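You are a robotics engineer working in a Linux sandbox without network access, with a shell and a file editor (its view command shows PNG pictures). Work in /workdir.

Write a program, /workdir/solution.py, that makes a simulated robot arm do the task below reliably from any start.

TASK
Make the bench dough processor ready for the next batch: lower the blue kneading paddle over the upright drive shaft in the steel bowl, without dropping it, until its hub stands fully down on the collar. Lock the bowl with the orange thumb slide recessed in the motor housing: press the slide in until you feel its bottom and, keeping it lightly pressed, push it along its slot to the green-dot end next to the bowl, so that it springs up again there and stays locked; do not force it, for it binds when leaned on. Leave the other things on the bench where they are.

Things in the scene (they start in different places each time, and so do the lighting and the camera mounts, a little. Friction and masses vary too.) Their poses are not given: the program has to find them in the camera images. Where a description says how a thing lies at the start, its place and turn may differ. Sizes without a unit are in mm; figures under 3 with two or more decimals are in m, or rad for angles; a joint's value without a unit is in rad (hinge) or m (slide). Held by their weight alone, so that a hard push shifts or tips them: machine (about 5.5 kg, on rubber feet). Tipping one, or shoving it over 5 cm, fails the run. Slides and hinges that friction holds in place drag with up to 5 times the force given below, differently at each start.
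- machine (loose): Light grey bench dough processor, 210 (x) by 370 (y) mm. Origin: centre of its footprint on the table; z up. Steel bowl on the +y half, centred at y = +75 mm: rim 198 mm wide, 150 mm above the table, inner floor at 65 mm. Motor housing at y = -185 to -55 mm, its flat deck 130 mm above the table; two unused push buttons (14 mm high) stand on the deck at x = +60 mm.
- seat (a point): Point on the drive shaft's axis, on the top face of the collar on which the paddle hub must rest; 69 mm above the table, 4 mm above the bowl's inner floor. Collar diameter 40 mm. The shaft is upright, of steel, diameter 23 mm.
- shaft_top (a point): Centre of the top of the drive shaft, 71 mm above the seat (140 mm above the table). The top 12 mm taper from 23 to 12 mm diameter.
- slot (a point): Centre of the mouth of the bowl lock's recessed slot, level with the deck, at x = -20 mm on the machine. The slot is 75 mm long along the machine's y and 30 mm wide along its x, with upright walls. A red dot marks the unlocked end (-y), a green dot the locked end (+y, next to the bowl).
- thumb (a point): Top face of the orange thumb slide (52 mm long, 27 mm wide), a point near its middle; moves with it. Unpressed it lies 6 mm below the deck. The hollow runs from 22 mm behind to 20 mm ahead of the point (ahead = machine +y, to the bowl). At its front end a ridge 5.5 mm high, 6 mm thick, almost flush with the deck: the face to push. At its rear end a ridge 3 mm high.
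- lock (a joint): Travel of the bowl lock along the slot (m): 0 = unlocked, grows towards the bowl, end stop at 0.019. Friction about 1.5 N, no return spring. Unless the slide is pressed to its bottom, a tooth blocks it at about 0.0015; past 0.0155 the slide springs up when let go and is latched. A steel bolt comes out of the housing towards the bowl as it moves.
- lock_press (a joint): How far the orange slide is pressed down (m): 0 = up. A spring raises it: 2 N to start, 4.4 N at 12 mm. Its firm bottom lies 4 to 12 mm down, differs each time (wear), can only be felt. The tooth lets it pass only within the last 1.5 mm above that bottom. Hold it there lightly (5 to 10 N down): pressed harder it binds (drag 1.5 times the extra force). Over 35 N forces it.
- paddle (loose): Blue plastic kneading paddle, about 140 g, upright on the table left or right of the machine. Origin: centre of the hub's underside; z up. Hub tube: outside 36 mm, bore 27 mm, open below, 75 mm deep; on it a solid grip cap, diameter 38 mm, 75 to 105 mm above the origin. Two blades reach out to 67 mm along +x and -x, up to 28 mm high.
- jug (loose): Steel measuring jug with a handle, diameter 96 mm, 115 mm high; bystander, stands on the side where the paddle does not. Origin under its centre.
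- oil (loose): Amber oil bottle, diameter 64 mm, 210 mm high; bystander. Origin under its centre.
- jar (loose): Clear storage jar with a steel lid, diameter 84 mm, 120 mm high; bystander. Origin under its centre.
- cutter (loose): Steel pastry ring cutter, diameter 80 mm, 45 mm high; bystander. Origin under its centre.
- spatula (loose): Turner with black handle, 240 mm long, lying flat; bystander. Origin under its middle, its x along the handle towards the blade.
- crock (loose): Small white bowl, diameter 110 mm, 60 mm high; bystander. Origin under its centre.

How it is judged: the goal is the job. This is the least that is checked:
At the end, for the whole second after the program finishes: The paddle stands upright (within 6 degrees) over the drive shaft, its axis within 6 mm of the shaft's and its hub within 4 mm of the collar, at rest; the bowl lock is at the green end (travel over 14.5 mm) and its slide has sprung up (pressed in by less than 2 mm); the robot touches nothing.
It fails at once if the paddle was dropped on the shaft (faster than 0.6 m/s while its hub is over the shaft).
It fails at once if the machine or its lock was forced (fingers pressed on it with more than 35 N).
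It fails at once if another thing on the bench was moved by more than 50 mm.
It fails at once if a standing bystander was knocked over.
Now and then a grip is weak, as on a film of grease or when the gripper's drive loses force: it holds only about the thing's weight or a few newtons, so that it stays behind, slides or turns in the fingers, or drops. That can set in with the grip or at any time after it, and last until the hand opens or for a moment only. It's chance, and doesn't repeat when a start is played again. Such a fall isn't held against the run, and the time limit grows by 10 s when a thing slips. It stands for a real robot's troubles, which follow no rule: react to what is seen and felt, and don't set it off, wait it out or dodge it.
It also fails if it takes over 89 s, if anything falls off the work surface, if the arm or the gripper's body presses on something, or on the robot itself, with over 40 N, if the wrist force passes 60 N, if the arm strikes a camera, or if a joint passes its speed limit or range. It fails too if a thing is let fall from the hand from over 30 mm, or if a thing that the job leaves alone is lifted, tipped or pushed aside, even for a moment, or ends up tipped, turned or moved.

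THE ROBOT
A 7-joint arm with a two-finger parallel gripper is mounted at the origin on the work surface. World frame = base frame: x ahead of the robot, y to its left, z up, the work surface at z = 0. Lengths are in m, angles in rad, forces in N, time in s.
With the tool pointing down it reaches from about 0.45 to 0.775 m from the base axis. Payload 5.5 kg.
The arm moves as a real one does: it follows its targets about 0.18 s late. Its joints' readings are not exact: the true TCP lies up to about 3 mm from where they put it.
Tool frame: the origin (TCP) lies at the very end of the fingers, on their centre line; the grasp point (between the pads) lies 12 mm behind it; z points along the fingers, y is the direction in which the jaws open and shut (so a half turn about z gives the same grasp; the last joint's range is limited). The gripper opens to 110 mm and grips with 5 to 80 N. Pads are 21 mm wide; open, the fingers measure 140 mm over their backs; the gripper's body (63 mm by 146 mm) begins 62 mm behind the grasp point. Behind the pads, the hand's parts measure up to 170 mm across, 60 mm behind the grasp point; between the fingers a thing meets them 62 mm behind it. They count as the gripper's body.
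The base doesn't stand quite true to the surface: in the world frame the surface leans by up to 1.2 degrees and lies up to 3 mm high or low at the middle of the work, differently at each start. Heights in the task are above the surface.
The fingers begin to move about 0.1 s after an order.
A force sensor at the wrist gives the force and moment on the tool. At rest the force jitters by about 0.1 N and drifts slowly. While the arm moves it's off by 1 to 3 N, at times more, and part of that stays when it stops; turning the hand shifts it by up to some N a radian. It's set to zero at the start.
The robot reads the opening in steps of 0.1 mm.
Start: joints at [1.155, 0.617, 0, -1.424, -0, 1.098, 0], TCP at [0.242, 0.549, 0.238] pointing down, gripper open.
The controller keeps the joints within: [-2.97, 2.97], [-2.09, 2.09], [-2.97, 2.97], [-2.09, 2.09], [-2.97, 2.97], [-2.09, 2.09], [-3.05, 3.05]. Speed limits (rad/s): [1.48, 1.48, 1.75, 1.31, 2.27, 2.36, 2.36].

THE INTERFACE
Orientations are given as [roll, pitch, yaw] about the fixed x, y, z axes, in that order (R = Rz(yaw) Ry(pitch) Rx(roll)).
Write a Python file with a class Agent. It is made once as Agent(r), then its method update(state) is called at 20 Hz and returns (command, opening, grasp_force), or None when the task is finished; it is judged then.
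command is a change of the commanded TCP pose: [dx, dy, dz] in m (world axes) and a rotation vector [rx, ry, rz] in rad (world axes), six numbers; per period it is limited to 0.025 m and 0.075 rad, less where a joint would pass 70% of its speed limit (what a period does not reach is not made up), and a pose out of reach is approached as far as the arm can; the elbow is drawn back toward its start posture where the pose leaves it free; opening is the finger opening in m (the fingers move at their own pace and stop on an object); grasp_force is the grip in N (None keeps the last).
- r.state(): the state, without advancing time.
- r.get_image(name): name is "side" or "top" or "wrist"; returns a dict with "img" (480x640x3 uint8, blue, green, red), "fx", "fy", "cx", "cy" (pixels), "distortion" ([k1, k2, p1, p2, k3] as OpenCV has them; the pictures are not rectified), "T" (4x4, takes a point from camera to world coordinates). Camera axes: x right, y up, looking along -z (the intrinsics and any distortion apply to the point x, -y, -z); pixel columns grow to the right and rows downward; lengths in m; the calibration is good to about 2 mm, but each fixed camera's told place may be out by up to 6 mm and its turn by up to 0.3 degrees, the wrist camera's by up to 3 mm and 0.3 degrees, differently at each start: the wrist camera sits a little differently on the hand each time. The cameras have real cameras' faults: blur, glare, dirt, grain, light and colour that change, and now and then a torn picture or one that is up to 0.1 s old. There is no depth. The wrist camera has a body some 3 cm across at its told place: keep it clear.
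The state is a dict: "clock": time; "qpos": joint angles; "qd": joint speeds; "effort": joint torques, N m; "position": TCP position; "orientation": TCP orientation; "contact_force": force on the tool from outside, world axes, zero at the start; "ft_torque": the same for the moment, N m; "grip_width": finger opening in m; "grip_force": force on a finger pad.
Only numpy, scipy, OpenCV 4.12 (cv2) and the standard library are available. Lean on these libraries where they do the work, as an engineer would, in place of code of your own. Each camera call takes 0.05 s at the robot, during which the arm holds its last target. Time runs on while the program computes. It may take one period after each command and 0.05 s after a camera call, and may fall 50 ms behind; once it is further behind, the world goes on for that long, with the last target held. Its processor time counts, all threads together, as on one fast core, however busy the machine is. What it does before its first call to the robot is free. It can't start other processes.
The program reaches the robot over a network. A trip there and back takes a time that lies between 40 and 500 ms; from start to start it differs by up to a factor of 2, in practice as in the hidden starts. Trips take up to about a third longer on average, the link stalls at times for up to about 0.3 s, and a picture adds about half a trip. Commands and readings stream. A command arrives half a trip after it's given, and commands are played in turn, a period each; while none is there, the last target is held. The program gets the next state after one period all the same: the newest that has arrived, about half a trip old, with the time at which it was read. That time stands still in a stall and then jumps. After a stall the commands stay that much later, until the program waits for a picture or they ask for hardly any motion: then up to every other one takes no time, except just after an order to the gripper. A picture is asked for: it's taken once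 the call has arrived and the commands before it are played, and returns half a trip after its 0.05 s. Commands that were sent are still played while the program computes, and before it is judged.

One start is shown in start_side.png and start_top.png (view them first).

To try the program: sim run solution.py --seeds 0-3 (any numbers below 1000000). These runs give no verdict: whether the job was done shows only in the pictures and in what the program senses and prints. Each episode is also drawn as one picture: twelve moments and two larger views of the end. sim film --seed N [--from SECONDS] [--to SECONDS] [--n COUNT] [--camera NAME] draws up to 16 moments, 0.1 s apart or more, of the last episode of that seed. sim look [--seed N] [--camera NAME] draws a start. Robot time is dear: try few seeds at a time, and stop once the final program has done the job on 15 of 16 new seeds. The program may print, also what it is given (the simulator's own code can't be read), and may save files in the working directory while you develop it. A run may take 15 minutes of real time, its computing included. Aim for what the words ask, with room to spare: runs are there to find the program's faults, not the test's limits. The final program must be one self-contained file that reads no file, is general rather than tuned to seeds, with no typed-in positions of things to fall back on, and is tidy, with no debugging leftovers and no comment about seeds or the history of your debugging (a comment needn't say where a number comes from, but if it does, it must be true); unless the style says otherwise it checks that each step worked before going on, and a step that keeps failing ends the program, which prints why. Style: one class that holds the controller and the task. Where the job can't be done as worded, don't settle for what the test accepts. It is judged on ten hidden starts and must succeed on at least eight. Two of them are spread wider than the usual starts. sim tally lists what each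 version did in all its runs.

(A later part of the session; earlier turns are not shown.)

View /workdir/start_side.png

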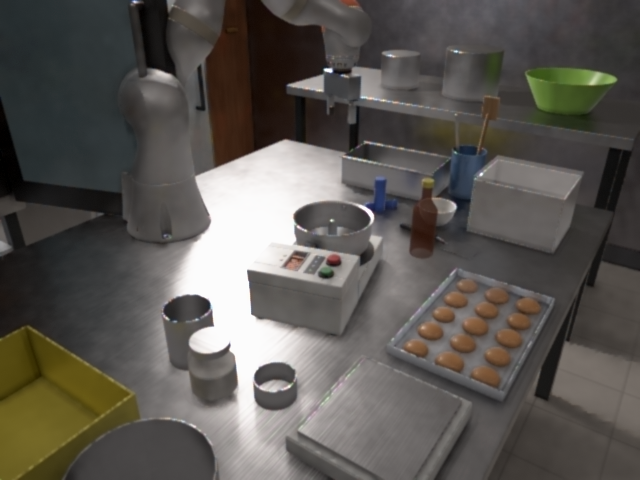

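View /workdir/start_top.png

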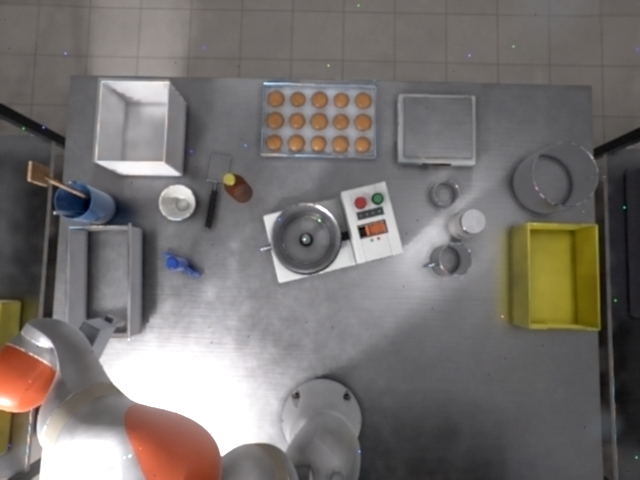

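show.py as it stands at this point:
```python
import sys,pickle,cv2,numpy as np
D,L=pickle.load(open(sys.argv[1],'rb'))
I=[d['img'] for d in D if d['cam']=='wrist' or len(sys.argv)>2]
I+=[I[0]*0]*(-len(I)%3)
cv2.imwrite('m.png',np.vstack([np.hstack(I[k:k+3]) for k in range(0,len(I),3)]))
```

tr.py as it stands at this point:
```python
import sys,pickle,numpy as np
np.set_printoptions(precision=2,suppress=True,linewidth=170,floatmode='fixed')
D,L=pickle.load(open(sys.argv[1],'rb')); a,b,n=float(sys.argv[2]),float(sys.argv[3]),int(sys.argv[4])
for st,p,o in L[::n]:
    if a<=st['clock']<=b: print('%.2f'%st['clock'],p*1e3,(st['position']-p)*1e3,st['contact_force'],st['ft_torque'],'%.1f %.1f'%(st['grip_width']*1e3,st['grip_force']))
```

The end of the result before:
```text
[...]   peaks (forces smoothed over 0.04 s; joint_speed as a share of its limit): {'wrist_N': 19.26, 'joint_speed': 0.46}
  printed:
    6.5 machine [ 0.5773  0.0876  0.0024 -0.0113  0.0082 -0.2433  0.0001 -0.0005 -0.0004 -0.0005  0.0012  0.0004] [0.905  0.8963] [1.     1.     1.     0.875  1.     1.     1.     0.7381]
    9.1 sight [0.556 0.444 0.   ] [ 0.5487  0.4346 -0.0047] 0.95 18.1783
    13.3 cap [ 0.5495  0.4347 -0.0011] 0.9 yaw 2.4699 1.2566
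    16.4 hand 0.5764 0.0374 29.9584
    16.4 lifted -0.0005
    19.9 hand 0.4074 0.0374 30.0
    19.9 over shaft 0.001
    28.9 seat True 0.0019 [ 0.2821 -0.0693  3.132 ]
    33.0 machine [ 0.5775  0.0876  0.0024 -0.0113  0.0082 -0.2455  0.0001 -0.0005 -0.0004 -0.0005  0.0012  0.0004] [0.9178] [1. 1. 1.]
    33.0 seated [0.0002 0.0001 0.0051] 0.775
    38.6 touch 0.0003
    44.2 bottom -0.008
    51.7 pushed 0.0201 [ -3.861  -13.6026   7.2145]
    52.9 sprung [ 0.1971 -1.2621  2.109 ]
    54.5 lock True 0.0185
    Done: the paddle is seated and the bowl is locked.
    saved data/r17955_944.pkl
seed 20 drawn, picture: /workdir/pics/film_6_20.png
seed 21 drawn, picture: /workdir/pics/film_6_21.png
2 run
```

```bash
cd /workdir; python3 show.py data/r17955_944.pkl; python3 tr.py data/r17955_944.pkl 19 55 6
```

View /workdir/m.png

View /workdir/pics/film_6_21.png

```text
19.20 [596.75 161.90 267.44] [-11.32  70.70  57.35] [ 1.09 -0.19 -0.02] [-0.05 -0.01  0.01] 37.4 30.0
19.51 [596.75 161.90 251.49] [-0.95  9.15 44.69] [ 0.54 -0.72 -1.25] [-0.12 -0.01  0.00] 37.4 30.0
19.81 [596.75 161.90 251.49] [-0.06  0.39  4.90] [ 0.53 -0.41 -1.79] [-0.02 -0.00 -0.01] 37.4 30.0
20.50 [596.75 161.90 236.49] [-0.03 -0.02 14.93] [-0.07 -0.16 -1.40] [ 0.01  0.00 -0.01] 37.4 30.0
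20.80 [596.75 161.90 220.63] [ 0.04  0.00 25.43] [ 0.49  0.01 -0.33] [-0.00  0.02 -0.01] 37.4 30.0
21.10 [596.75 161.90 220.49] [-0.04 -0.01  6.51] [ 0.57  0.10 -1.60] [-0.00  0.01  0.00] 37.4 30.0
21.40 [596.75 161.90 220.49] [-0.05 -0.02  0.29] [-0.17 -0.12 -1.37] [-0.00  0.00 -0.01] 37.4 30.0
21.71 [596.75 161.90 219.14] [-0.04 -0.02  1.30] [-0.15 -0.26 -1.33] [-0.00  0.01  0.00] 37.4 30.0
22.00 [596.75 161.90 217.15] [-0.03 -0.01  3.00] [-0.27  0.06 -1.30] [0.00 0.00 0.00] 37.4 30.0
22.30 [596.75 161.90 214.94] [-0.04 -0.01  3.00] [ 0.04  0.07 -1.51] [-0.01 -0.01  0.01] 37.4 30.0
22.59 [596.75 161.90 213.16] [-0.03 -0.02  3.00] [ 0.13  0.00 -1.24] [-0.01  0.00 -0.01] 37.4 30.0
22.90 [596.75 161.90 211.09] [-0.04 -0.02  3.00] [-0.25  0.08 -1.23] [-0.00  0.01 -0.01] 37.4 30.0
23.20 [596.75 161.90 209.12] [-0.04 -0.01  3.00] [-0.05 -0.05 -1.36] [0.00 0.02 0.00] 37.4 30.0
23.51 [596.75 161.90 207.14] [-0.04 -0.02  3.00] [-0.25  0.24 -1.03] [-0.01 -0.01  0.00] 37.4 30.0
23.80 [596.75 161.90 205.25] [-0.04 -0.02  3.00] [-0.02  0.06 -1.27] [-0.00  0.01 -0.00] 37.4 30.0
24.11 [596.75 161.90 203.48] [-0.04 -0.02  2.73] [-0.34 -0.00 -1.25] [ 0.00 -0.00  0.01] 37.4 30.0
24.40 [596.75 161.90 192.68] [-0.04 -0.02 11.65] [-0.38 -0.05 -1.28] [-0.01 -0.00  0.01] 37.4 30.0
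24.71 [596.75 161.90 186.56] [-0.02 -0.01 11.71] [ 0.01  0.34 -1.14] [-0.01  0.00 -0.00] 37.4 30.0
25.01 [596.75 161.90 178.66] [-0.04 -0.02 12.00] [-0.10 -0.22 -1.20] [ 0.00  0.01 -0.00] 37.4 30.0
25.31 [596.75 161.90 170.46] [-0.05 -0.02 12.00] [-0.60  0.21 -1.17] [0.01 0.00 0.00] 37.4 30.0
25.60 [596.75 161.90 163.32] [-0.02 -0.02 12.00] [ 0.08 -0.12 -1.12] [0.00 0.02 0.00] 37.4 30.0
25.90 [596.75 161.90 158.48] [-0.04 -0.01  9.08] [-0.06 -0.04 -1.26] [0.00 0.00 0.01] 37.4 30.0
26.20 [596.75 161.90 158.18] [-0.07 -0.02  1.98] [-0.43 -0.15 -1.51] [-0.00  0.01 -0.01] 37.5 5.0
26.49 [596.75 161.90 156.51] [-0.04 -0.02  2.00] [ 0.00 -0.29 -1.36] [ 0.01 -0.00  0.01] 37.5 5.0
26.81 [596.75 161.90 155.28] [-0.04 -0.02  2.00] [-0.13 -0.21 -1.13] [0.00 0.01 0.00] 37.5 5.0
27.11 [596.75 161.90 154.03] [-0.04 -0.01  2.00] [ 0.06  0.20 -1.13] [ 0.00 -0.01  0.01] 37.5 5.0
27.40 [596.75 161.90 152.69] [-0.05 -0.01  2.00] [-0.15 -0.16 -1.24] [0.00 0.00 0.01] 37.5 5.0
27.70 [596.75 161.90 151.37] [-0.05 -0.01  2.00] [-0.08 -0.02 -1.28] [0.01 0.02 0.01] 37.5 5.0
28.01 [596.75 161.90 150.03] [-0.05 -0.01  2.00] [-0.40 -0.28 -1.49] [ 0.00 -0.00  0.00] 37.5 5.0
28.31 [596.75 161.90 148.71] [-0.05 -0.01  2.00] [ 0.00 -0.05 -1.05] [-0.00  0.01  0.00] 37.5 5.0
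28.60 [596.75 161.90 147.43] [-0.05 -0.02  2.00] [ 0.12 -0.36 -1.34] [-0.00  0.00  0.01] 37.5 5.0
28.90 [596.75 161.90 146.56] [0.04 0.01 1.71] [-0.09  0.03  5.02] [-0.04  0.09  0.00] 37.5 5.0
29.21 [596.75 161.90 146.56] [0.35 0.16 0.75] [0.85 0.15 1.73] [ 0.03 -0.09  0.01] 38.2 0.0
29.51 [596.75 161.90 167.99] [ -0.00  -0.00 -21.41] [0.23 0.07 0.21] [0.00 0.01 0.00] 57.9 0.0
29.80 [594.26 158.56 220.67] [  2.36   3.31 -70.33] [-0.22  0.17 -1.07] [ 0.01  0.02 -0.00] 58.0 0.0
30.11 [587.72 149.77 229.39] [  8.63  11.22 -33.29] [-0.87 -1.45  0.50] [ 0.01 -0.00  0.01] 58.0 0.0
30.40 [581.04 140.80 236.35] [ 10.53  13.97 -12.49] [ 0.37 -0.57  0.08] [-0.00 -0.01  0.01] 58.0 0.0
30.71 [574.36 131.82 243.30] [ 10.35  13.91 -10.88] [-0.38 -0.65  0.38] [ 0.01 -0.00 -0.01] 58.0 0.0
31.01 [567.68 122.85 250.26] [ 10.36  13.91 -10.81] [-0.58 -0.65 -0.22] [ 0.00  0.01 -0.01] 58.0 0.0
31.31 [561.01 113.87 257.21] [ 10.36  13.91 -10.81] [ 0.41 -0.53  0.30] [-0.01 -0.01 -0.01] 58.0 0.0
31.61 [554.33 104.90 264.17] [ 10.39  13.91 -10.78] [-0.20  0.01 -0.31] [ 0.00  0.00 -0.01] 58.0 0.0
31.91 [547.65  95.92 271.12] [ 10.38  13.91 -10.79] [ 0.43 -0.22  0.24] [-0.01 -0.01 -0.00] 58.0 0.0
32.21 [540.97  86.95 278.08] [ 10.38  13.91 -10.78] [-0.12  0.44 -0.35] [-0.00  0.00 -0.00] 58.0 0.0
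32.50 [536.54  81.01 282.68] [ 8.31 11.12 -8.62] [-0.66 -0.64 -0.26] [ 0.00 -0.01 -0.01] 58.0 0.0
32.80 [536.33  80.72 282.90] [ 2.39  3.08 -2.44] [ 0.07 -0.02  0.72] [-0.01  0.01  0.01] 58.0 0.0
33.62 [536.02  75.81 278.77] [0.31 4.90 4.12] [ 0.03 -0.03 -0.25] [ 0.00  0.01 -0.01] 58.0 0.0
33.92 [532.68  23.36 234.72] [ 3.63 56.86 47.70] [0.09 0.70 0.89] [ 0.06 -0.00  0.00] 54.9 0.0
34.21 [529.75 -22.71 196.02] [ 5.41 78.50 65.84] [1.02 1.81 0.42] [ 0.08 -0.01 -0.01] 0.4 0.0
34.52 [529.60 -25.08 185.46] [ 2.03 23.11 28.02] [ 0.08 -2.09 -0.94] [-0.07 -0.00  0.01] 0.4 0.0
34.82 [529.60 -25.08 152.17] [ 0.16  1.41 41.34] [ 0.31 -0.61  0.86] [-0.02  0.01  0.00] 0.4 0.0
35.11 [529.60 -25.08 135.03] [ 0.16  0.02 36.66] [-0.14 -0.79  0.20] [ 0.01  0.01 -0.01] 0.4 0.0
35.41 [529.60 -25.08 135.03] [-0.00 -0.03  7.80] [ 0.12 -0.43 -0.91] [0.01 0.01 0.01] 0.4 0.0
35.72 [529.60 -25.08 135.03] [-0.02 -0.02  0.36] [0.02 0.05 0.22] [-0.01 -0.01  0.00] 0.4 0.0
36.01 [529.60 -25.08 134.61] [-0.00 -0.01  0.43] [-0.09 -0.20  0.10] [ 0.01  0.00 -0.01] 0.4 0.0
36.31 [529.60 -25.08 133.60] [-0.00 -0.01  1.40] [-0.38 -0.18  0.24] [ 0.00 -0.00  0.02] 0.4 0.0
36.61 [529.60 -25.08 132.67] [-0.01 -0.01  1.40] [-0.12  0.14  0.42] [0.00 0.00 0.01] 0.4 0.0
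36.92 [529.60 -25.08 131.82] [-0.00 -0.01  1.40] [-0.14 -0.04  0.17] [ 0.00 -0.01 -0.01] 0.4 0.0
37.20 [529.60 -25.08 130.93] [-0.00 -0.01  1.40] [-0.01  0.06  0.66] [-0.00 -0.01 -0.01] 0.4 0.0
37.52 [529.60 -25.08 129.98] [-0.01 -0.01  1.40] [ 0.08 -0.27  0.29] [-0.00 -0.01 -0.02] 0.4 0.0
37.81 [529.60 -25.08 129.13] [-0.00 -0.01  1.40] [-0.30 -0.02  0.14] [ 0.01 -0.00 -0.01] 0.4 0.0
38.11 [529.60 -25.08 128.22] [-0.00 -0.01  1.40] [-0.00 -0.31  0.25] [ 0.01 -0.01  0.00] 0.4 0.0
38.42 [529.60 -25.08 127.29] [ 0.00 -0.01  1.40] [ 0.33 -0.49 -0.05] [-0.00 -0.01 -0.01] 0.4 0.0
38.71 [529.60 -25.08 127.04] [ 0.02 -0.01  0.83] [-0.21 -0.33  1.83] [-0.03  0.08 -0.01] 0.4 0.9
39.02 [529.60 -25.08 126.49] [ 0.01 -0.02  0.67] [-0.16 -0.27  1.85] [-0.04  0.12  0.00] 0.4 1.0
39.32 [529.60 -25.08 126.16] [ 0.01 -0.02  0.70] [-0.11 -0.16  2.32] [-0.05  0.12 -0.00] 0.4 1.0
39.61 [529.60 -25.08 125.74] [ 0.01 -0.03  0.70] [-0.26 -0.63  2.24] [-0.06  0.12  0.00] 0.4 1.1
39.90 [529.60 -25.08 125.31] [ 0.01 -0.04  0.70] [-0.47 -0.64  2.19] [-0.05  0.13  0.00] 0.4 1.1
40.22 [529.60 -25.08 124.88] [ 0.00 -0.04  0.70] [-0.66 -0.49  2.35] [-0.08  0.14  0.00] 0.4 1.1
40.52 [529.60 -25.08 124.47] [ 0.01 -0.04  0.70] [-0.55 -0.38  2.38] [-0.07  0.13  0.00] 0.4 1.2
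40.82 [529.60 -25.08 124.05] [ 0.01 -0.04  0.70] [-0.50 -0.79  2.64] [-0.11  0.16 -0.02] 0.4 1.2
41.12 [529.60 -25.08 123.63] [ 0.00 -0.04  0.70] [-0.55 -0.84  2.67] [-0.10  0.16  0.00] 0.4 1.3
41.42 [529.60 -25.08 123.22] [-0.00 -0.04  0.70] [-0.56 -0.50  2.68] [-0.11  0.17 -0.00] 0.4 1.3
41.71 [529.60 -25.08 122.82] [-0.00 -0.04  0.70] [-0.63 -0.78  2.97] [-0.12  0.18 -0.02] 0.4 1.3
42.00 [529.60 -25.08 122.43] [-0.00 -0.05  0.70] [-0.77 -0.80  2.85] [-0.12  0.19  0.00] 0.4 1.4
42.31 [529.60 -25.08 122.01] [-0.00 -0.05  0.70] [-0.94 -0.84  3.02] [-0.14  0.20 -0.01] 0.4 1.4
42.62 [529.60 -25.08 121.58] [-0.01 -0.05  0.70] [-0.96 -1.05  3.09] [-0.14  0.21  0.00] 0.4 1.5
42.90 [529.60 -25.08 121.20] [-0.01 -0.05  0.70] [-0.76 -0.83  3.07] [-0.15  0.23 -0.01] 0.4 1.5
43.21 [529.60 -25.08 120.78] [-0.01 -0.06  0.70] [-0.80 -0.87  3.22] [-0.15  0.23 -0.01] 0.4 1.6
43.52 [529.60 -25.08 120.37] [-0.01 -0.06  0.70] [-1.05 -0.83  3.25] [-0.16  0.24 -0.02] 0.4 1.6
43.82 [529.60 -25.08 119.96] [-0.02 -0.06  0.70] [-1.13 -0.77  3.00] [-0.17  0.25 -0.00] 0.4 1.6
44.11 [529.60 -25.08 119.58] [-0.01 -0.07  0.70] [-1.40 -0.59  5.31] [-0.19  0.35 -0.00] 0.4 2.6
44.42 [529.60 -25.08 119.98] [ 0.03 -0.07  0.02] [-2.84 -0.97 10.92] [-0.23  0.67 -0.01] 0.4 5.6
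44.72 [529.60 -25.08 119.98] [-0.01 -0.08  0.14] [-2.23 -0.98  8.46] [-0.21  0.60 -0.00] 0.4 4.2
45.02 [529.85 -24.09 119.97] [-0.26 -1.06  0.17] [-2.27 -0.98  7.76] [-0.21  0.58  0.00] 0.4 4.0
45.32 [530.01 -23.45 119.97] [-0.37 -1.44  0.16] [-2.99 -4.27  8.24] [-0.88  0.74  0.01] 0.4 4.2
45.62 [530.19 -22.74 119.98] [-0.37 -1.53  0.15] [-3.67 -6.29  8.60] [-1.35  0.82  0.03] 0.4 4.2
45.91 [530.35 -22.08 119.98] [-0.37 -1.53  0.14] [-3.46 -6.36  8.11] [-1.27  0.78  0.02] 0.4 4.2
46.22 [530.53 -21.38 119.98] [-0.36 -1.53  0.14] [-3.43 -6.20  8.06] [-1.30  0.78  0.02] 0.4 4.1
46.52 [530.71 -20.66 119.98] [-0.37 -1.54  0.14] [-3.42 -6.52  7.74] [-1.29  0.79  0.02] 0.4 4.0
46.82 [530.88 -19.99 119.98] [-0.37 -1.53  0.13] [-3.51 -6.34  8.22] [-1.24  0.76  0.02] 0.4 3.9
47.12 [531.05 -19.30 119.97] [-0.37 -1.52  0.14] [-3.36 -6.12  7.88] [-1.23  0.74  0.02] 0.4 3.9
47.42 [531.44 -17.74 119.96] [-0.59 -2.38  0.15] [-3.21 -6.01  7.91] [-1.23  0.74  0.02] 0.4 3.9
47.72 [531.74 -16.56 119.95] [-0.66 -2.69  0.15] [-3.37 -6.20  7.78] [-1.24  0.74  0.01] 0.4 3.8
48.01 [532.13 -14.98 119.93] [-0.66 -2.69  0.16] [-3.56 -6.12  7.69] [-1.23  0.74  0.02] 0.4 3.8
48.31 [532.49 -13.55 119.92] [-0.67 -2.69  0.15] [-3.28 -6.21  7.34] [-1.22  0.73  0.02] 0.4 3.8
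48.61 [532.84 -12.16 119.90] [-0.67 -2.68  0.16] [-3.35 -6.10  7.44] [-1.21  0.73  0.01] 0.4 3.7
48.91 [533.20 -10.71 119.89] [-0.67 -2.68  0.15] [-3.00 -6.04  7.50] [-1.20  0.72  0.02] 0.4 3.7
49.22 [533.57  -9.25 119.87] [-0.67 -2.67  0.15] [-2.97 -5.94  7.78] [-1.20  0.72  0.01] 0.4 3.7
49.51 [533.93  -7.82 119.86] [-0.67 -2.68  0.15] [-3.11 -6.21  7.66] [-1.21  0.73  0.02] 0.4 3.7
49.82 [534.29  -6.36 119.84] [-0.67 -2.68  0.15] [-3.11 -6.14  7.67] [-1.22  0.73  0.02] 0.4 3.7
50.11 [534.64  -4.96 119.82] [-0.67 -2.66  0.15] [-3.03 -5.68  7.58] [-1.19  0.73  0.02] 0.4 3.7
50.42 [535.01  -3.51 119.81] [-0.63 -2.68  0.15] [-2.64 -5.98  7.33] [-1.32  0.61  0.02] 0.4 3.6
50.71 [535.07  -3.25 119.80] [-0.29 -1.52  0.15] [-2.16 -6.01  7.31] [-1.30  0.52  0.03] 0.4 3.4
51.02 [535.32  -2.25 119.79] [-0.29 -1.54  0.16] [-1.97 -6.39  6.92] [-1.31  0.48  0.04] 0.4 3.4
51.32 [535.49  -1.59 119.77] [-0.34 -1.64  0.14] [-2.88 -9.11  7.02] [-1.88  0.64  0.05] 0.4 5.0
51.60 [535.59  -1.16 119.77] [-0.37 -1.78  0.13] [ -3.59 -12.55   7.35] [-2.60  0.84  0.04] 0.4 7.4
51.92 [534.98  -3.60 120.01] [ 0.31  1.00 -0.15] [ -4.74 -16.90   7.90] [-3.49  1.06  0.06] 0.4 9.1
52.20 [534.98  -3.60 124.93] [ 0.13  0.06 -4.99] [-1.17 -3.29  6.38] [-0.64  0.30 -0.00] 0.4 3.9
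52.52 [534.98  -3.60 126.78] [ 0.03 -0.12 -4.69] [ 0.11 -2.19  2.81] [-0.36  0.10 -0.01] 0.4 2.2
52.82 [534.98  -3.60 126.78] [ 0.07 -0.11 -0.56] [ 0.07 -1.53  2.22] [-0.30  0.03 -0.02] 0.4 1.9
53.11 [534.98  -3.60 139.63] [  0.06  -0.11 -12.83] [ 0.43 -1.64  1.78] [-0.30 -0.00 -0.01] 0.4 1.8
53.40 [533.90  -3.20 148.58] [  1.00  -0.46 -17.69] [ 0.34 -0.99 -1.29] [-0.12  0.04  0.00] 0.4 0.3
53.72 [505.51   7.34 195.66] [ 29.52 -10.93 -51.15] [-0.14 -0.43 -0.00] [-0.01 -0.03  0.00] 0.4 0.0
54.01 [488.40  13.70 224.03] [ 35.61 -13.18 -59.12] [ 1.69 -0.21 -1.18] [-0.03 -0.05 -0.00] 0.4 0.0
54.32 [488.40  13.70 224.03] [  6.97  -2.36 -10.65] [-1.03  0.64  1.63] [0.02 0.07 0.00] 0.4 0.0
```

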